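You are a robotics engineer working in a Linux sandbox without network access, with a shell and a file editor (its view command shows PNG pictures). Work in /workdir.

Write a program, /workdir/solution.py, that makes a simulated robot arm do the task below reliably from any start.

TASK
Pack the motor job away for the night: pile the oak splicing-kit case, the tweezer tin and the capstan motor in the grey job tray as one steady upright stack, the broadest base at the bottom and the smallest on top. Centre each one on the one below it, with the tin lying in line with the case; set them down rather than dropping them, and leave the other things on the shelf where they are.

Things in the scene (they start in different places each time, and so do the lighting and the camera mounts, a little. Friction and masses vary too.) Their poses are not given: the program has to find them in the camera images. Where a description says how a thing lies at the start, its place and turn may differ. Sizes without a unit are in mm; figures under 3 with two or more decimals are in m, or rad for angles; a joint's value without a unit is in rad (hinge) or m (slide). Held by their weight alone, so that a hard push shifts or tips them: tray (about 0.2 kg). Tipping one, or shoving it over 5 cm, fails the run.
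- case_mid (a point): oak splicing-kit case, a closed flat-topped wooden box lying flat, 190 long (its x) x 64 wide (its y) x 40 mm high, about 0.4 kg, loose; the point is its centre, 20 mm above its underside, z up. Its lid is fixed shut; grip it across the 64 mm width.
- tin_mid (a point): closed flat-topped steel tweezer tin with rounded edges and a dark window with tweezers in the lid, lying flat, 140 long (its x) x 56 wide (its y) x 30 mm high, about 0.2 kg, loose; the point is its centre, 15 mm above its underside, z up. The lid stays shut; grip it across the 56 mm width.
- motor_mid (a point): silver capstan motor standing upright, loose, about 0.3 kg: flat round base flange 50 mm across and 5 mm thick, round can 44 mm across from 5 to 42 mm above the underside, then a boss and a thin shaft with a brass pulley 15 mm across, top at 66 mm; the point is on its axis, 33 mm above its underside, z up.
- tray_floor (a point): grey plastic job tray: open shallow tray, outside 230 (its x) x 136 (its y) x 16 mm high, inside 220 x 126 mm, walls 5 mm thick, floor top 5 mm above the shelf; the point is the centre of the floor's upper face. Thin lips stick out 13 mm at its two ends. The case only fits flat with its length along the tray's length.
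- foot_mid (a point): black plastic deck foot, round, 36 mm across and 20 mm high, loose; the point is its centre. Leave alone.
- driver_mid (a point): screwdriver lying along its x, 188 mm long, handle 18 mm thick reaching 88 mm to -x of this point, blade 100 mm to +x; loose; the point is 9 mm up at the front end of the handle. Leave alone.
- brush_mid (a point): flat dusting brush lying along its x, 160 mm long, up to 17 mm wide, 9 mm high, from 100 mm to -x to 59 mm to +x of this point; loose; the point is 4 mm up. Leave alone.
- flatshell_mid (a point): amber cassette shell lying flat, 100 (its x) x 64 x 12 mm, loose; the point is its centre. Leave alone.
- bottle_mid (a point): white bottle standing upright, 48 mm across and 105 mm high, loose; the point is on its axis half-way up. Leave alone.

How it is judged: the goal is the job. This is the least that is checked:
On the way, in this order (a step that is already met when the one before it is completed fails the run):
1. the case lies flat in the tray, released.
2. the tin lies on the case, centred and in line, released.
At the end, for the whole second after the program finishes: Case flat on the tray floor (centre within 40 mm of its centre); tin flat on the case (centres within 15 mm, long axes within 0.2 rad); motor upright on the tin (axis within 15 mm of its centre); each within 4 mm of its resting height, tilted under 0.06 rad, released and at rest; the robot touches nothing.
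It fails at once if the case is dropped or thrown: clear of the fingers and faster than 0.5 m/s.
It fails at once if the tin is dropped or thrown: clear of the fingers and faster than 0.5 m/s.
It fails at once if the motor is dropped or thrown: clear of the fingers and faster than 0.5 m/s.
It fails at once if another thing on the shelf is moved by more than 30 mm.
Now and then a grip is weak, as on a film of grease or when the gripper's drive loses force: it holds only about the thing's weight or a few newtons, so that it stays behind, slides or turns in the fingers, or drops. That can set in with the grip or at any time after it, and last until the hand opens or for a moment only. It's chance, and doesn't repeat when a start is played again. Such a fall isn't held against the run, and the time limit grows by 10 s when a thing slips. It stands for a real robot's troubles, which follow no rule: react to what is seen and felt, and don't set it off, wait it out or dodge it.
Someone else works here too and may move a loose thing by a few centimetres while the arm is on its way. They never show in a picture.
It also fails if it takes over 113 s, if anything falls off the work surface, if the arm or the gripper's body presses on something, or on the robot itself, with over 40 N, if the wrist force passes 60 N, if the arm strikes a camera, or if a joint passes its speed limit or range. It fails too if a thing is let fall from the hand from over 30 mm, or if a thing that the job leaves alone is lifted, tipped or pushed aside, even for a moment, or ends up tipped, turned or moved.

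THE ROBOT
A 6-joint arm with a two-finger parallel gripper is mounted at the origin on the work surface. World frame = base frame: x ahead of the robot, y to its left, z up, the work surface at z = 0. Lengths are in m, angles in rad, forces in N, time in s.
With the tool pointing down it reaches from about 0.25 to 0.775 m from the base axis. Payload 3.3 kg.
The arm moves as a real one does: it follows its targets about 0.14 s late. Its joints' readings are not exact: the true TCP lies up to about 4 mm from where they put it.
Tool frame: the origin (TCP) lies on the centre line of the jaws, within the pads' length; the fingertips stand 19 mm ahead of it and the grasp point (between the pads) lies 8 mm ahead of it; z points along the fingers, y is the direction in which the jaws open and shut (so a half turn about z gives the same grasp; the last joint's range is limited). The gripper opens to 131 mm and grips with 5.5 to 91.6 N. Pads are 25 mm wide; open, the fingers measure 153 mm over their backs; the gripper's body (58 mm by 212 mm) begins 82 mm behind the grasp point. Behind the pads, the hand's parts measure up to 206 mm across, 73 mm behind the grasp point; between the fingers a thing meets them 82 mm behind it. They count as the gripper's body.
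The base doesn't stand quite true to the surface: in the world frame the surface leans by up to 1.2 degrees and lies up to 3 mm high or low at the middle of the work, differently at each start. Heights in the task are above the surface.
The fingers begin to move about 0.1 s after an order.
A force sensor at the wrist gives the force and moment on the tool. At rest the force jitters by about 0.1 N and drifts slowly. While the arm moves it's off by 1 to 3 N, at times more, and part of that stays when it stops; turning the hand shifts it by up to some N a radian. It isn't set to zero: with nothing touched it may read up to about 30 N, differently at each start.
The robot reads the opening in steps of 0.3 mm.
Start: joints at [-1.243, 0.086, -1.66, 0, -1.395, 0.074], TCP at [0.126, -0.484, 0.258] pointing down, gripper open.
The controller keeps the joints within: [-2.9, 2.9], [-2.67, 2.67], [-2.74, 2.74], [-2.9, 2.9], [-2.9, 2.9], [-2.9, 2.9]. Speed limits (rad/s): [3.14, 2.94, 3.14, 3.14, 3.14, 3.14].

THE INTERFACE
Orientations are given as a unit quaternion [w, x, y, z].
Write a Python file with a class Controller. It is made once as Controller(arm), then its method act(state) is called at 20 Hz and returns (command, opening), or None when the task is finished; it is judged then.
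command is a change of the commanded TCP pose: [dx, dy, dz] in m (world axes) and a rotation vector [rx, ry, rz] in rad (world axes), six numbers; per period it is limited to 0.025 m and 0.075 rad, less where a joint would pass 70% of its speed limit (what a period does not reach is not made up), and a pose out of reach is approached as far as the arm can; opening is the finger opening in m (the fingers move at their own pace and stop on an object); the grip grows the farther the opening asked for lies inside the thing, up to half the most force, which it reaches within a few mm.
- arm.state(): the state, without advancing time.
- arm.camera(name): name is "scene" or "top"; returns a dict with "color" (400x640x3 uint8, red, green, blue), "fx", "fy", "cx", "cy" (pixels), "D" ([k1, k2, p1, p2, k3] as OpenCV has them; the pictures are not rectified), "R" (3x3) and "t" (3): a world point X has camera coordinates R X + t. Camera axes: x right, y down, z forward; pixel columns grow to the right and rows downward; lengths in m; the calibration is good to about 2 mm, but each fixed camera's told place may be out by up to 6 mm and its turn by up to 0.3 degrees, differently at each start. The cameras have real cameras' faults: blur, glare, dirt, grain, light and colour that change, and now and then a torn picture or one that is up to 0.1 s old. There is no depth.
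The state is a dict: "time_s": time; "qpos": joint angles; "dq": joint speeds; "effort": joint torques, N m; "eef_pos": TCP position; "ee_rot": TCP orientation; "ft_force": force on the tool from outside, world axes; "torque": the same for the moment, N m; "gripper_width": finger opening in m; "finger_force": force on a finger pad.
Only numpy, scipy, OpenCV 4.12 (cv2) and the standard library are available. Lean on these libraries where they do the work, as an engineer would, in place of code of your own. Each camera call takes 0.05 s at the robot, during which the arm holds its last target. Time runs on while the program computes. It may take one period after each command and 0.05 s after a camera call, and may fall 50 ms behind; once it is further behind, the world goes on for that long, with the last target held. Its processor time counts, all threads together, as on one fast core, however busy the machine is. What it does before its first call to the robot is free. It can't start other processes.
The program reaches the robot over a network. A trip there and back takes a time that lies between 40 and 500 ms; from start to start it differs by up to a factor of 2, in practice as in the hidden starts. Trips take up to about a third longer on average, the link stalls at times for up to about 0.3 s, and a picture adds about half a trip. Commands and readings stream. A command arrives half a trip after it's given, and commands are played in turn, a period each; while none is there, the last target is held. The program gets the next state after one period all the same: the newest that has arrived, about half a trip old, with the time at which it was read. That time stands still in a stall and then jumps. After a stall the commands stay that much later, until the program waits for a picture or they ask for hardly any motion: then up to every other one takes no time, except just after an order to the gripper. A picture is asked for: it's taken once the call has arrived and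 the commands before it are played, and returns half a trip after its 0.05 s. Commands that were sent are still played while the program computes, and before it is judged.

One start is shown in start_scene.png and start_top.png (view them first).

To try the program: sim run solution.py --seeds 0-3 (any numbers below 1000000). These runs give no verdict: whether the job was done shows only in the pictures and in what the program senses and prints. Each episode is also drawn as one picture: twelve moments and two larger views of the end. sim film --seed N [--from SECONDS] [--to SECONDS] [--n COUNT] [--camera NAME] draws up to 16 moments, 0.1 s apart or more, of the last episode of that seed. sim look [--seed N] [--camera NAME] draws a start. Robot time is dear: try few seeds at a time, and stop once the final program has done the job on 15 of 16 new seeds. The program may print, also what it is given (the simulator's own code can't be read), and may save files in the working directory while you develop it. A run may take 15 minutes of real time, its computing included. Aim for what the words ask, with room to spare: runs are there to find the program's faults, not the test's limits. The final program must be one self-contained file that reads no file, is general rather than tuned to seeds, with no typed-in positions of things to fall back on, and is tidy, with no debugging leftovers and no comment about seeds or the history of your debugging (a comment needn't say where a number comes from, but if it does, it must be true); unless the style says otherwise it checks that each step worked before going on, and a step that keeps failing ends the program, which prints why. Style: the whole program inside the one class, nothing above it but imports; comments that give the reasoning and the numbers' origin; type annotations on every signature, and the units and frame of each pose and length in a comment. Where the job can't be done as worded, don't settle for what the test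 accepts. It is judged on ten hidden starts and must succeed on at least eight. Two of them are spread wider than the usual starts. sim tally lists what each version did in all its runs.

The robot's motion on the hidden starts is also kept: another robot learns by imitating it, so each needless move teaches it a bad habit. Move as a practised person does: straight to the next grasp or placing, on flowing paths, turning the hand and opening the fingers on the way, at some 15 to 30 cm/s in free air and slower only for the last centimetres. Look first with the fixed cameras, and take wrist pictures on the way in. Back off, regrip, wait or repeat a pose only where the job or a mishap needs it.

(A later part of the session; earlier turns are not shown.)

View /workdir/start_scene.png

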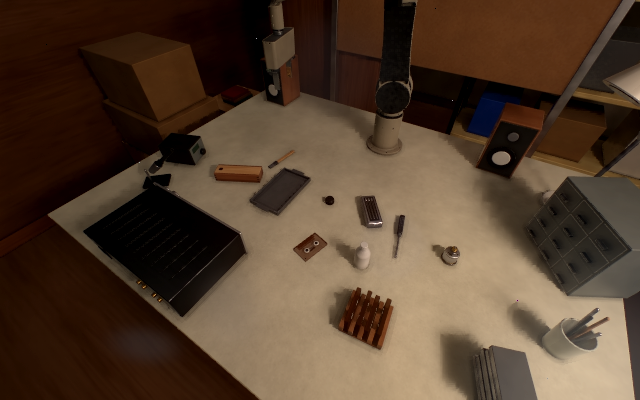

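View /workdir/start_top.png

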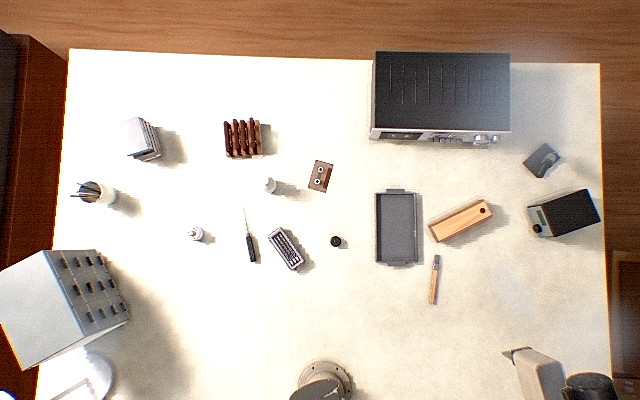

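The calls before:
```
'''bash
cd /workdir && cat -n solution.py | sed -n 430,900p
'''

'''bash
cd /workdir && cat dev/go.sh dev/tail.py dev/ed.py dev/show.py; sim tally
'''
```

```text
   430	                                         place[2] + height, heading])
   431	                room = np.minimum(room, self._clearance(points[near], hands, boxes))
   432	            value = np.minimum(2 * room - 0.006, 0.5 * room + 0.003) - cost  # the first 6 mm matter most
   433	            i = value.argmax()
   434	            options.append((value[i], self.Grasp(offset[i], height[i], yaw[i], turn[i], 2 * half, room[i])))
   435	        return max(options, key=lambda option: option[0])[1]
   436	
   437	    def _obstacles(self, without: str | None, bottles: Sequence[np.ndarray] = ()) -> np.ndarray:
   438	        """Points every 8 mm along the upper rims of all things but one, and of further bottles (m, shelf frame)."""
   439	        placed = [(name, pose) for name, pose in self.poses.items() if name in self.THINGS and name != without]
   440	        points = []
   441	        for name, pose in placed + [("bottle", pose) for pose in bottles]:
   442	            for prism in self.prisms[name]:
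   443	                rim = prism[[*range(len(prism) // 2, len(prism)), len(prism) // 2]]
   444	                run = np.r_[0, np.cumsum(np.linalg.norm(np.diff(rim, axis=0), axis=1))]
   445	                rim = np.column_stack([np.interp(np.arange(0, run[-1], 0.008), run, column) for column in rim.T])
   446	                points.append(self._transform(rim, pose))
   447	        return np.vstack(points)
   448	
   449	    @staticmethod
   450	    def _clearance(points: np.ndarray, hands: np.ndarray, boxes: Sequence[tuple[float, float, float]]) -> np.ndarray:
   451	        """Per hand pose, the least signed distance (m) from the points; both in the shelf frame.
   452	
   453	        The hand is a set of boxes open to the top: half length, half width, bottom (m, hand's frame).
   454	        """
   455	        x, y, z = (points[None] - hands[:, None, :3]).transpose(2, 0, 1)
   456	        cos, sin = np.cos(hands[:, 3:]), np.sin(hands[:, 3:])
   457	        x, y = np.abs(cos * x + sin * y), np.abs(cos * y - sin * x)
   458	        least = np.ones(len(hands))
   459	        for half_length, half_width, bottom in boxes:
   460	            gaps = np.stack([x - half_length, y - half_width, bottom - z])
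   461	            distance = np.linalg.norm(np.maximum(gaps, 0), axis=0) + np.minimum(gaps.max(axis=0), 0)
   462	            least = np.minimum(least, distance.min(axis=1, initial=1.0))
   463	        return least
   464	
   465	    def _route(self, start: np.ndarray, goal: np.ndarray) -> list[np.ndarray]:
   466	        """Hand poses (shelf frame) along the straight line to goal, arched over what is in the way."""
   467	        along = np.linspace(0, 1, 25)
   468	        line = start + along[:, None] * (goal - start)
   469	        hang, half_length, margin = 0.0, 0.0125, 0.022  # of the lowest moving part, m
   470	        if self.held:
   471	            hang, half_length, margin = start[2] - self.poses[self.held][2], self.parts[self.held][0][2] / 2000, 0.030
   472	        floor = np.full(len(line), hang + 0.03)
   473	        points = self._obstacles(self.held, self.doubts)
   474	        tops = points[:, 2].round(3)
   475	        for top in np.unique(tops):
   476	            near = self._clearance(points[tops == top], line, [(half_length, 0.06, -1.0)]) < 0.035
   477	            floor[near] = np.maximum(floor[near], top + hang + margin)
   478	        # Lifting 45 mm first means that a thing which stays behind is not dragged sideways.
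   479	        floor[0] = max(floor[0], start[2] + (0.045 if self.held else 0.0))
   480	        floor[-1] = max(floor[-1], goal[2])
   481	        line[:, 2] = floor
   482	        corners = [0]
   483	        while (i := corners[-1]) < len(line) - 1:  # a string pulled taut over the floor
   484	            slopes = (floor[i + 1:] - floor[i]) / (along[i + 1:] - along[i])
   485	            corners.append(i + 1 + int(np.argmax(slopes + 1e-6 * along[i + 1:])))
   486	        return list(line[corners])
   487	
   488	    # ---------------------------------------------------------------------------- moving
   489	
   490	    def _travel(self, goal: np.ndarray, opening: float | None = None, down_to: np.ndarray | None = None) -> Motion:
   491	        """One flowing move of the hand to goal, and on down_to (shelf frame); returns whether it got there.
   492	
   493	        The fingers go to opening (m) on the way. The move is broken off if a held thing is lost, or
   494	        if its grip fails at the very start of the lift.
   495	        """
   496	        start = self._hand(self.sent)
   497	        distance = np.hypot(*(goal - start)[:2])
   498	        way = (self._route(start, goal) if distance > 0.015 or abs(goal[3] - start[3]) > 0.3 else []) + [goal]
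   499	        speeds = [0.16] + [self.SPEED if distance > 0.1 else 0.15] * (len(way) - 1)  # m/s
   500	        if down_to is not None:
   501	            way, speeds = way + [down_to], speeds + [0.12]
   502	        path = self._smooth([self.sent] + [self._tcp(pose) for pose in way], speeds, 0.45)
   503	        # Empty fingers first leave what they stood around; a grip changes only for the last 0.7 s.
   504	        change = len(path) - 14 if self.held else np.argmax(path[:, 2] > self._tcp(way[0])[2] - 0.015)
   505	        step = np.zeros(6)
   506	        for i, tcp in enumerate(path):
   507	            if self._lost():
   508	                self.poses[self.held][:2] = self.state["eef_pos"][:2]
   509	                for fade in (0.85, 0.65, 0.45, 0.25, 0.1):
   510	                    yield self._command(self.sent + fade * np.r_[step[:2], 0, step[3:]])
   511	                return False
   512	            if self.held and self.state["finger_force"] < self.WEAK and np.linalg.norm(self.sent[:3] - path[0, :3]) < 0.012:
   513	                return False
   514	            if opening is not None and i >= change:
   515	                self.opening = opening
   516	            step = tcp - self.sent
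   517	            yield self._command(tcp)
   518	        if down_to is None:
   519	            yield from self._wait(0.15)  # the arm lags by 0.14 s, and a picture follows
   520	        return True
   521	
   522	    def _smooth(self, way: Sequence[np.ndarray], speeds: Sequence[float], blend: float) -> np.ndarray:
   523	        """TCP poses (base frame), one per period, through way at a speed (m/s) per leg.
   524	
   525	        Averaging over blend (s) rounds the corners and eases the start and the stop.
   526	        """
   527	        legs = np.diff(way, axis=0)
   528	        times = np.maximum(np.linalg.norm(legs[:, :3], axis=1) / speeds, np.linalg.norm(legs[:, 3:], axis=1) / self.TURN_SPEED)
   529	        times = np.r_[0, np.cumsum(times + 1e-6)]
   530	        half = round(blend / self.PERIOD / 2)
   531	        ticks = self.PERIOD * np.arange(1 - half, np.ceil(times[-1] / self.PERIOD) + half + 1)
   532	        path = np.column_stack([np.interp(ticks, times, column) for column in np.transpose(way)])
   533	        window = np.hanning(2 * half + 3)[1:-1]
   534	        return convolve1d(path, window / window.sum(), axis=0, mode="nearest")
   535	
   536	    def _command(self, tcp: np.ndarray) -> np.ndarray:
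   537	        """The command that takes the commanded TCP pose to tcp (base frame)."""
   538	        turn = self._orientation(tcp) * self._orientation(self.sent).inv()
   539	        command = np.r_[tcp[:3] - self.sent[:3], turn.as_rotvec()]
   540	        self.sent = tcp
   541	        return command
   542	
   543	    def _wait(self, seconds: float) -> Motion:
   544	        for _ in range(round(seconds / self.PERIOD)):
   545	            yield np.zeros(6)
   546	
   547	    # ---------------------------------------------------------------------------- frames
   548	
   549	    def _measured(self) -> np.ndarray:
   550	        """The TCP pose that the robot last reported (base frame)."""
   551	        axes = Rotation.from_quat(self.state["ee_rot"], scalar_first=True).as_matrix()
   552	        yaw = self.sent[5] + self._wrap(np.arctan2(axes[1, 0], axes[0, 0]) - self.sent[5], 2 * np.pi)
   553	        return np.r_[self.state["eef_pos"], axes[1, 2], -axes[0, 2], yaw]
   554	
   555	    @staticmethod
   556	    def _orientation(tcp: np.ndarray) -> Rotation:
   557	        """The tool's orientation for a TCP pose (base frame)."""
   558	        return Rotation.from_rotvec([tcp[3], tcp[4], 0]) * Rotation.from_euler("xz", [np.pi, tcp[5]])
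   559	
   560	    def _shelf(self, errors: np.ndarray) -> tuple[np.ndarray, np.ndarray]:
   561	        """Rotation and shift (m) from the shelf frame to the base frame."""
   562	        turn = cv2.Rodrigues(np.r_[errors[12:14], 0])[0]
   563	        return turn, self.PIVOT + [0, 0, errors[14]] - turn @ self.PIVOT
   564	
   565	    def _tcp(self, hand: np.ndarray) -> np.ndarray:
   566	        """The TCP pose (base frame) for a hand pose (shelf frame), square to the shelf."""
   567	        turn, shift = self._shelf(self.errors)
   568	        return np.r_[turn @ (hand[:3] + [0, 0, self.TIP]) + shift, self.errors[12:14], hand[3]]
   569	
   570	    def _hand(self, tcp: np.ndarray, errors: np.ndarray | None = None) -> np.ndarray:
   571	        """The hand pose (shelf frame) for a TCP pose (base frame), by the present errors or by others."""
   572	        turn, shift = self._shelf(self.errors if errors is None else errors)
   573	        return np.r_[turn.T @ (tcp[:3] - shift) - [0, 0, self.TIP], tcp[5]]
   574	
   575	    @staticmethod
   576	    def _transform(points: np.ndarray, pose: np.ndarray) -> np.ndarray:
   577	        """Points (m) from the own frame of something at pose to the shelf frame."""
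   578	        cos, sin = np.cos(pose[3]), np.sin(pose[3])
   579	        return points @ np.array([[cos, sin, 0], [-sin, cos, 0], [0, 0, 1]]) + pose[:3]
   580	
   581	    @staticmethod
   582	    def _wrap(angle: float, period: float = np.pi) -> float:
   583	        return (angle + period / 2) % period - period / 2
   584	
   585	    # ---------------------------------------------------------------------------- finding things
   586	
   587	    def _survey(self) -> None:
   588	        """Finds everything on the shelf; a spoilt picture is taken again."""
   589	        for _ in range(3):
   590	            self.poses, self.site_of, self.sites, self.sightings = {}, {}, [], []
   591	            self.errors[:] = 0
   592	            views = self._look(self.TOP, self.SCENE)
   593	            # The matt things stand out in the top camera alone. They bring the two cameras into
   594	            # agreement, so that the shiny and the faint ones can be sought in both together.
   595	            for name in ("tray", "case", "shell", "brush", "driver"):
   596	                options = []
   597	                count = 4 if name in self.ONE_WAY else 2  # a thin thing resembles any straight edge
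   598	                for evidence, pose in self._scan(views[:1], name, *self._tiles(1, 1), self._yaws(name), 2, count):
   599	                    above = self._sight(views[0], name, pose, 4)
   600	                    seen = [above, self._sight(views[1], name, np.r_[above.point[:2], 0, above.yaw], 6)]
   601	                    options.append((evidence + self._likeness(seen), seen))
   602	                value, seen = max(options, key=lambda option: option[0])
   603	                if value > 0.85:
   604	                    self._record(name, seen, 0.0)
   605	            if "tray" in self.poses and "case" in self.poses:
   606	                self._adjust()
   607	                for name in ("tin", "foot", "motor"):
   608	                    evidence, pose = self._seek(views, name, *self._tiles(2, 4))
   609	                    if evidence > 0.38:
   610	                        self._record(name, [self._sight(view, name, pose, 2) for view in views], 0.0)
   611	            missing = [name for name in ("tray", *self.STACK) if name not in self.poses]
   612	            if not missing:
   613	                self._find_bottle(views)
   614	                self._adjust()
   615	                return
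   616	        raise self.Stop(f"the cameras do not show the {missing[0]}")
   617	
   618	    def _find_bottle(self, views: Sequence[View]) -> None:
   619	        """White on white, the bottle matches little better than a shadow, which however seldom
   620	        fits in both cameras. Close rivals are kept, and passed over as well."""
   621	        others = self._obstacles("bottle")[:, :2]
   622	        free = [(evidence, pose) for evidence, pose in self._scan(views, "bottle", *self._tiles(2, 4), [0.0], 1, count=2)
   623	                if np.hypot(*(others - pose[:2]).T).min() > 0.021]  # its radius, less 3 mm
   624	        options = []
   625	        for evidence, pose in free[:4]:
   626	            seen = [self._sight(view, "bottle", pose, 2) for view in views]
   627	            options.append((evidence + min(sighting.score for sighting in seen), pose, seen))
   628	        options.sort(key=lambda option: -option[0])
   629	        self._record("bottle", options[0][2], 0.0)
   630	        self.doubts = [pose for value, pose, _ in options[1:] if value > options[0][0] - 0.04]
   631	
   632	    def _tiles(self, rows: int, columns: int) -> tuple[list[np.ndarray], tuple[float, float]]:
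   633	        """The search area cut into tiles: their middles as poses and their half sizes (m, shelf frame)."""
   634	        x0, x1, y0, y1 = self.AREA
   635	        return ([np.array([x, y, 0, 0]) for x in np.linspace(x0, x1, 2 * rows + 1)[1::2]
   636	                 for y in np.linspace(y0, y1, 2 * columns + 1)[1::2]], ((x1 - x0) / rows / 2, (y1 - y0) / columns / 2))
   637	
   638	    def _yaws(self, name: str) -> np.ndarray:
   639	        """The yaws (rad) to try when a thing's turn is unknown."""
   640	        return np.zeros(1) if name in self.ROUND else np.arange(0, 2 * np.pi if name in self.ONE_WAY else np.pi, np.pi / 16)
   641	
   642	    def _seek(self, views: Sequence[View], name: str, centres: Sequence[np.ndarray], reach: tuple[float, float]) -> tuple[float, np.ndarray]:
   643	        """The best evidence and pose (shelf frame) at any yaw within reach (m) of the centres."""
   644	        if name in self.ROUND:
   645	            return self._scan(views, name, centres, reach, [0.0], 1)[0]
   646	        rough = self._scan(views, name, centres, reach, self._yaws(name), 2, count=2)[:2]
   647	        return max((self._scan(views, name, [pose], (0.03, 0.03), pose[3] + np.linspace(-0.24, 0.24, 7), 1)[0]
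   648	                    for _, pose in rough), key=lambda peak: peak[0])
   649	
   650	    def _check(self, views: Sequence[View], target: str | None = None) -> Motion:
   651	        """Brings all poses up to date, and makes sure of the target and of what was last set down."""
   652	        self._calibrate(views)
   653	        vital = [name for name in self.STACK if name in self.unchecked or name == target]
< truncated lines 225-269 >
...e, [self.poses[support] + [0, 0, self.SEAT[support], 0]], (0.09, 0.09)))
   699	            _, pose = max(options, key=lambda option: option[0])
   700	            seen = [self._sight(view, name, pose, 2) for view in views]
   701	            if self._likeness(seen) > (0.35 if pose[2] > 0 else 0.45) and max(sighting.share for sighting in seen) > 0.5:
   702	                self._record(name, seen, pose[2])
   703	                self._follow(views, skip=[name])
   704	                self._adjust()
   705	                return
   706	            if attempt == 0:
   707	                # Up and back towards the base, where the arm hides the least from both cameras.
   708	                hand = self._hand(self.sent)
   709	                self.poses[name] = last
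   710	                yield from self._travel(np.r_[0.3 * hand[:2] / np.hypot(*hand[:2]), 0.2, hand[3]])
   711	                del self.poses[name]
   712	        raise self.Stop(f"the {name} is nowhere to be seen the right way up")
   713	
   714	    def _calibrate(self, views: Sequence[View]) -> None:
   715	        """Uses the hand, whose place the robot knows, as a mark for the cameras."""
   716	        tcp = self._measured()
   717	        for view in views:
   718	            seen = self._sight(view, "hand", self.poses["hand"], 7)
   719	            if seen.score > (0.3, 0.4)[view.camera] and seen.share > 0.2:
   720	                seen.point = tcp[:3] - self._orientation(tcp).apply([0, 0, self.height["hand"] / 2 - self.TIP])
   721	                self.sightings.append(seen)
   722	        self._adjust()
   723	
   724	    def _record(self, name: str, seen: Sequence[Sighting], level: float) -> None:
   725	        """Takes in sightings of a thing whose underside is level (m) above the shelf."""
   726	        seen = [s for s in seen if s.score > 0.25 and s.share > 0.2] or [max(seen, key=lambda s: s.score * s.share)]
   727	        place = np.average([s.point[:2] for s in seen], axis=0, weights=[(s.score * s.share) ** 2 + 1e-9 for s in seen])
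   728	        if (name not in self.site_of or np.hypot(*(place - self.poses[name][:2])) > 0.004
   729	                or abs(seen[-1].yaw - self.poses[name][3]) > 0.06):
   730	            self.site_of[name] = len(self.sites)
   731	            self.sites.append(place)
   732	        for sighting in seen:
   733	            sighting.site = self.site_of[name]
   734	        self.sightings += seen
   735	        seen = [s for s in self.sightings if s.site == self.site_of[name]]
   736	        yaw = np.average([s.yaw for s in seen], weights=[(s.score * s.share) ** 2 + 1e-9 for s in seen])
   737	        self.poses[name] = np.r_[self.sites[self.site_of[name]], level, yaw]
   738	
   739	    @staticmethod
   740	    def _likeness(seen: Sequence[Sighting]) -> float:
   741	        return float(np.average([s.score for s in seen], weights=[s.share for s in seen]))
   742	
   743	    def _adjust(self) -> None:
   744	        """Fits the cameras' errors, the shelf's plane and all resting places to what was seen and felt."""
   745	        count, sites = len(self.errors), np.array(self.sites)
   746	        loose = 0.02  # so loose a tie (m) to a site's last estimate that the sightings decide
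   747	        groups = [(camera, *(np.array([getattr(s, field) for s in self.sightings if s.camera == camera])
   748	                             for field in ("site", "point", "pixel", "weight")))
   749	                  for camera in {s.camera for s in self.sightings}]
   750	
   751	        def residuals(values: np.ndarray) -> np.ndarray:
   752	            errors, places = values[:count] * self.ERROR_SPREAD, sites + loose * values[count:].reshape(-1, 2)
   753	            turn, shift = self._shelf(errors)
   754	            terms = [values, [tie(errors, places) for tie in self.ties]]
   755	            for camera, site, point, pixel, weight in groups:
   756	                points = np.where(site[:, None] < 0, (point - shift) @ turn, np.column_stack([places[site], point[:, 2]]))
   757	                terms.append(np.einsum("nij,nj->ni", weight, self._project(camera, points, errors) - pixel).ravel())
   758	            return np.concatenate(terms)
   759	
   760	        guess = np.r_[self.errors / self.ERROR_SPREAD, np.zeros(sites.size)]
   761	        slopes = approx_fprime(guess, residuals, 1e-3)  # the errors are small, so these hardly change
   762	        values = least_squares(residuals, guess, lambda _: slopes.copy(), loss="soft_l1", f_scale=2.0, ftol=1e-3).x
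   763	        self.errors = values[:count] * self.ERROR_SPREAD
   764	        self.mounts = {camera: self._mount(camera, self.errors) for camera in self.told}
   765	        self.sites = list(sites + loose * values[count:].reshape(-1, 2))
   766	        for name, site in self.site_of.items():
   767	            self.poses[name][:2] = self.sites[site]
   768	        self._pose_robot()
   769	
   770	    # ---------------------------------------------------------------------------- matching models
   771	
   772	    def _scan(self, views: Sequence[View], name: str, centres: Sequence[np.ndarray], reach: tuple[float, float],
   773	              yaws: Sequence[float], shrink: int, count: int = 1) -> list[tuple[float, np.ndarray]]:
   774	        """Tries a model on a 3 mm grid within reach (m) of each centre (poses, shelf frame).
   775	
   776	        Returns count peaks per centre as evidence and pose, the best first. Evidence is the score
   777	        over all views, lowered for what is hidden. Other things are blanked so as not to mislead.
   778	        """
   779	        x, y = (0.003 * np.arange(-round(r / 0.003), round(r / 0.003) + 1) for r in reach)
   780	        level, lift = centres[0][2], self.height[name] / 2
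   781	        # The grid's pixels are interpolated between 8 x 8 projected knots.
   782	        knots = np.stack(np.meshgrid(np.linspace(x[0], x[-1], 8), np.linspace(y[0], y[-1], 8), lift), axis=-1)
   783	        cells = np.stack(np.meshgrid(np.linspace(0, 7, len(x)), np.linspace(0, 7, len(y))), axis=-1).astype(np.float32)
   784	        others = [other for other, pose in self.poses.items() if other != name and pose[2] > level - 0.002]
   785	        masks = [self._visible(view, others) for view in views]
   786	        peaks = []
   787	        for centre in centres:
   788	            total, shares = 0.0, 0.0
   789	            for view, visible in zip(views, masks):
   790	                shifts = (self._project(view.camera, centre[:3] + knots) - self._project(view.camera, centre[:3] + [0, 0, lift])) / shrink
   791	                radius = np.ceil(np.abs(shifts).max(axis=0)).astype(int) + 1
   792	                lookup = cv2.remap((shifts + radius).reshape(8, 8, 2).astype(np.float32), cells, None, cv2.INTER_LINEAR)
   793	                score, share = (np.array([cv2.remap(layer, lookup, None, cv2.INTER_LINEAR) for layer in maps])
   794	                                for maps in self._match(view, visible, name, centre, yaws, radius, shrink))
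   795	                total, shares = total + score * share, shares + share
   796	            evidence = total / np.sqrt(shares * len(views))
   797	            best = evidence.max(axis=0)
   798	            for _ in range(count):
   799	                _, value, _, (column, row) = cv2.minMaxLoc(best)
   800	                yaw = yaws[evidence[:, row, column].argmax()]
   801	                peaks.append((value, np.array([centre[0] + x[column], centre[1] + y[row], level, yaw])))
   802	                cv2.circle(best, (column, row), 15, -1, -1)
   803	        return sorted(peaks, key=lambda peak: -peak[0])
   804	
   805	    def _sight(self, view: View, name: str, pose: np.ndarray, radius: int) -> Sighting:
   806	        """Fits a model to a fraction of a pixel, within radius (px) of pose (shelf frame)."""
   807	        pose, lift, top = pose.copy(), self.height[name] / 2, pose[2] + self.height[name]
   808	        visible = self._visible(view, [other for other, at in self.poses.items()
   809	                                       if other != name and at[2] + self.height[other] > top])
   810	        for step in (0.05, 0.025):  # of yaw, rad
   811	            turns = np.zeros(1) if name in self.ROUND or name == "hand" else np.array([-step, 0, step])
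   812	            maps, shares = self._match(view, visible, name, pose, pose[3] + turns, (radius, radius), 1)
   813	            peaks = [self._peak(layer) for layer in maps]
   814	            scores = [peak[0] for peak in peaks]
   815	            i = int(np.argmax(scores))
   816	            score, shift, sharpness = peaks[i]
   817	            pixel = self._project(view.camera, pose[:3] + [0, 0, lift])[0] + shift
   818	            point = self._unproject(view.camera, pixel, pose[2] + lift)
   819	            pose[:2] = point[:2]
   820	            pose[3] += turns[i] if i != 1 else step * (scores[2] - scores[0]) / (4 * score - 2 * (scores[0] + scores[2]) + 1e-9)
   821	            radius = 2
   822	        # Good to a quarter pixel at best; worse along a blunt peak, when hidden, or when unlike.
   823	        share = float(shares[i].mean())
   824	        spread = 0.25 ** 2 * np.eye(2) + 0.01 * np.linalg.inv(sharpness * share)
   825	        weight = np.linalg.cholesky(np.linalg.inv(spread)).T * (score / 0.7) ** 2
   826	        return self.Sighting(view.camera, point, pose[3], pixel, weight, score, share)
   827	
   828	    @staticmethod
   829	    def _peak(score: np.ndarray) -> tuple[float, np.ndarray, np.ndarray]:
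   830	        """A square map's peak by a quadratic fit: height, shift from the middle (px), curvature."""
   831	        _, top, _, (column, row) = cv2.minMaxLoc(score[1:-1, 1:-1])
   832	        s = score[row:row + 3, column:column + 3].astype(float)
   833	        slope = np.array([s[1, 2] - s[1, 0], s[2, 1] - s[0, 1]]) / 2
   834	        mixed = (s[0, 2] + s[2, 0] - s[0, 0] - s[2, 2]) / 4
   835	        values, axes = np.linalg.eigh([[2 * top - s[1, 0] - s[1, 2], mixed], [mixed, 2 * top - s[0, 1] - s[2, 1]]])
   836	        sharpness = axes * np.maximum(values, 0.002) @ axes.T
   837	        shift = np.clip(np.linalg.solve(sharpness, slope), -1, 1)
   838	        return top + float(slope @ shift) / 2, shift + [column + 1, row + 1] - len(score) // 2, sharpness
   839	
   840	    def _match(self, view: View, visible: np.ndarray, name: str, pose: np.ndarray, yaws: Sequence[float],
   841	               radius: Sequence[int], shrink: int) -> tuple[np.ndarray, np.ndarray]:
   842	        """Normalised correlation of a model's edges with the visible part of a picture.
   843	
   844	        Returns maps of score and share in view, per yaw and per shift of up to radius (shrunk px)
   845	        from pose (shelf frame). All yaws share one Fourier transform of the picture.
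   846	        """
   847	        drawings = [self._outlines(view.camera, name, np.r_[pose[:3], yaw]) for yaw in yaws]
   848	        pixels = np.vstack([outline for drawing in drawings for outline in drawing]) / shrink
   849	        corner = np.floor(pixels.min(axis=0)).astype(int) - 3
   850	        size = np.ceil(pixels.max(axis=0)).astype(int) + 4 - corner
   851	        window = size + 2 * np.array(radius)
   852	        shape = [fft.next_fast_len(int(n), real=True) for n in window[::-1]]
   853	        visible, *edges = (cv2.warpAffine(layer, np.column_stack([np.eye(2), radius - corner]), window, flags=cv2.INTER_NEAREST)
   854	                           for layer in (visible[::shrink, ::shrink], *view.edges[shrink]))
   855	        weights = np.float32([self.SIGN_WEIGHT.get(name, 1)] * 4 + [1, 1])[:, None, None]
   856	        edges = weights * edges * visible
   857	        seen = fft.rfft2(np.array([*edges, visible, (edges ** 2).sum(axis=0)]), shape)
   858	
   859	        # What lies behind an outline decides its contrast: the shelf, or the layers underneath.
   860	        backdrop = np.zeros((4 * size[1], 4 * size[0], 2), np.uint8)
   861	        cv2.rectangle(backdrop, (0, 0), 4 * size, (170, 10) if name == "hand" else (200, 10), -1)
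   862	        for support in self.SEAT:
   863	            if name in self.STACK and support != name and support in self.poses and self.poses[support][2] < pose[2] - 0.002:
   864	                outlines = self._outlines(view.camera, support, self.poses[support])
   865	                self._paint(backdrop, view.camera, support, [outline / shrink - corner for outline in outlines])
   866	
   867	        scores, shares = [], []
   868	        for drawing in drawings:
   869	            outlines = [outline / shrink - corner for outline in drawing]
   870	            picture = self._paint(backdrop.copy(), view.camera, name, outlines)
   871	            picture = cv2.resize(picture, size, interpolation=cv2.INTER_AREA).astype(np.float32)
   872	            region = self._silhouette(outlines, size[::-1])
   873	            model = weights * self._edges(picture, 0.8 if shrink == 1 else 0.55, 6.0) * region
   874	            energy = (model ** 2).sum(axis=0)
   875	            product = seen * fft.rfft2(np.array([*model, energy, region]) / energy.sum(), shape).conj()
   876	            product[5] = product[:6].sum(axis=0)
   877	            agreement, share, clutter = fft.irfft2(product[5:], shape)[:, :2 * radius[1] + 1, :2 * radius[0] + 1]
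   878	            share = np.maximum(share, 0.01)
   879	            # The added terms keep a sliver in view, or a nearly blank patch, from scoring high.
   880	            scores.append(agreement / np.sqrt((0.9 * share + 0.1) * (np.maximum(clutter, 0) + 0.3 * share + 0.03)))
   881	            shares.append(share)
   882	        return np.array(scores), np.array(shares)
   883	
   884	    def _paint(self, canvas: np.ndarray, camera: int, name: str, outlines: Sequence[np.ndarray]) -> np.ndarray:
   885	        """Draws a model's outlines (px) in grey and warmth on a canvas four times as fine."""
   886	        for part, outline in zip(self.parts[name], outlines):
   887	            points = np.round((outline * 4 + 1.5) * 16).astype(np.int32)
   888	            cv2.fillConvexPoly(canvas, cv2.convexHull(points), (part[9], part[10]), shift=4)
   889	            cv2.fillConvexPoly(canvas, points[len(points) // 2:], (part[7 + camera], part[10]), shift=4)
   890	        return canvas
   891	
   892	    @staticmethod
   893	    def _silhouette(outlines: Iterable[np.ndarray], shape: Sequence[int]) -> np.ndarray:
   894	        """A mask of the outlines (px), grown by a pixel for the blur."""
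   895	        mask = np.zeros(shape, np.uint8)
   896	        for outline in outlines:
   897	            cv2.fillConvexPoly(mask, cv2.convexHull(outline.round().astype(np.int32)), 1)
   898	        return cv2.dilate(mask, np.ones((3, 3), np.uint8)).astype(np.float32)
   899	
   900	    def _visible(self, view: View, others: Iterable[str]) -> np.ndarray:
```

```text
cd /workdir; cat solution.py dev/tail.py > dev/logged.py; sim run dev/logged.py --seeds $1 > dev/out.txt; cat dev/out.txt
python3 - <<'P'
import re,os
for s,k in re.findall(r'seed (\d+): (?:(?!seed \d+:).)*?key (\d+)',open('dev/out.txt').read(),re.S): os.replace('data/run_%s.pkl'%k,'data/r%s.pkl'%s)
P


import pickle as _pk, time as _tm
_Base = Controller
class _Tap:
    def __init__(s, arm, c): s.arm=arm; s.c=c
    def state(s):
        st=s.arm.state(); s.c.dump(('st',dict(st))); return st
    def camera(s,n):
        r=s.arm.camera(n)
        if s.c.f is None:
            s.c.key=int(abs(r['t'][0])*1e6); s.c.f=open('/workdir/data/run_%d.pkl'%s.c.key,'wb'); print('key',s.c.key)
        s.c.dump(('pic',n,r)); return r
def _mm(v): return np.round(1e3*np.array(v),1).tolist()
class Controller(_Base):
    def __init__(s, arm):
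        s.f=None; super().__init__(_Tap(arm,s))
    def dump(s,x):
        if s.f: _pk.dump(x,s.f); s.f.flush()
    def note(s,*a): s.dump(('note',s.state['time_s'],[str(x) for x in a]))
    def act(s,st):
        t=_tm.process_time(); r=super().act(st); t=_tm.process_time()-t
        s.dump(('act',dict(st),s.sent.copy(),s.opening,t))
        if t>.03 or r is None: s.dump(('bel',{k:v.copy() for k,v in s.poses.items()},s.errors.copy(),t))
        if r is None: s.note('END',{n:_mm((s.poses[n]-s._seat(n))[:2]) for n in s.STACK if n in s.poses and s.SUPPORT[n] in s.poses})
        return r
    def _record(s,n,seen,l):
        old=s.poses.get(n); super()._record(n,seen,l)
        s.note('rec' if old is not None else 'new',n,[(round(float(g.score),2),round(g.share,2)) for g in seen],_mm(s.poses[n][:3]) if old is None else _mm((s.poses[n]-old)[[0,1,3]]))
    def _sight(s,v,n,p,r):
        g=super()._sight(v,n,p,r)
        if n=='hand' or n==s.held: s.note('sight',n,v.camera,round(float(g.score),2),round(g.share,2),_mm(g.point[:2]-s.poses[n][:2]))
        return g
    def _slip(s,*a):
        r=super()._slip(*a); s.note('slip',_mm(r[0]),_mm(r[1])); return r
    def _transfer(s,n,g):
        s.note('grasp',n,{k:round(float(v),3) for k,v in g.__dict__.items()},len(s.doubts)); return (yield from super()._transfer(n,g))
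    def _set_down(s,goal,m):
        r=yield from super()._set_down(goal,m); s.note('contact',r,_mm(s._measured()[2]-s._tcp(goal)[2]),'grip',s.state['finger_force']); return r
    def _search(s,n):
        s.note('SEARCH',n); yield from super()._search(n)
import re
class Ed:
    def __init__(s): s.s=open('solution.py').read()
    def fn(s,name,new):
        m=re.search(r'(    @staticmethod\n)?    def %s\(.*?(?=\n    (def |@|# ---)|\Z)'%name,s.s,re.S)
        s.s=s.s[:m.start()]+new.strip('\n')+'\n'+s.s[m.end():]
    def r(s,a,b):
        assert a in s.s,a
        s.s=s.s.replace(a,b)
    def save(s): open('solution.py','w').write(s.s)
import sys,pickle,numpy as np
np.set_printoptions(precision=3,suppress=True,linewidth=220,legacy='1.25')
class G:
    def __repr__(s): return str({k:round(float(v),3) for k,v in s.__dict__.items()})
class U(pickle.Unpickler):
    def find_class(s,m,n): return G if 'Grasp' in n else super().find_class(m,n)
def load(s):
    L=[]; f=open('/workdir/data/r%s.pkl'%s,'rb')
    while 1:
        try: L.append(U(f).load())
        except Exception: return L
if __name__=='__main__':
    a=sys.argv; t=0
    for r in load(a[1]):
        if r[0]=='act': t=r[1]['time_s']
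        if len(a)==2:
            if r[0]=='note': print('%.2f'%r[1],*r[2])
            if r[0]=='bel': print('   cpu %.2f'%r[3],np.round(r[2]*1e3,1))
        elif r[0]=='act' and float(a[2])<=t<=float(a[3]):
            st=r[1]; print('%.2f'%t,np.round(r[2][:3]*1e3,1),np.round(st['eef_pos']*1e3,1),np.round(st['ft_force'],1),np.round(st['torque'],2),'%.1f %.1f %.1f'%(r[3]*1e3,st['gripper_width']*1e3,st['finger_force']))
version 1, dev/cap.py: 4 runs, on seeds 0-3; peak wrist force 0 N, highest fall 0 mm, largest shift of a thing to be left alone 0 mm
version 2, dev/cap.py: 16 runs, on seeds 4-19; peak wrist force 0 N, highest fall 0 mm, largest shift of a thing to be left alone 0 mm
version 3, dev/probe.py: 1 runs, on seeds 7; peak wrist force 62 N, highest fall 0 mm, largest shift of a thing to be left alone 0 mm
version 4, dev/probe.py: 1 runs, on seeds 7; peak wrist force 20 N, highest fall 0 mm, largest shift of a thing to be left alone 0 mm
version 5, dev/logged.py: 4 runs, on seeds 0-3; peak wrist force 26 N, highest fall 0 mm, largest shift of a thing to be left alone 0 mm
version 6, dev/logged.py: 4 runs, on seeds 0-3; peak wrist force 55 N, highest fall 0 mm, largest shift of a thing to be left alone 0 mm
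version 7, dev/logged.py: 2 runs, on seeds 4-5; peak wrist force 44 N, highest fall 0 mm, largest shift of a thing to be left alone 0 mm
version 8, dev/logged.py: 6 runs, on seeds 4-9; peak wrist force 23 N, highest fall 0 mm, largest shift of a thing to be left alone 0 mm
version 9, dev/logged.py: 12 runs, on seeds 10-21; peak wrist force 21 N, highest fall 0 mm, largest shift of a thing to be left alone 0 mm
The program as it stands hasn't run.
```

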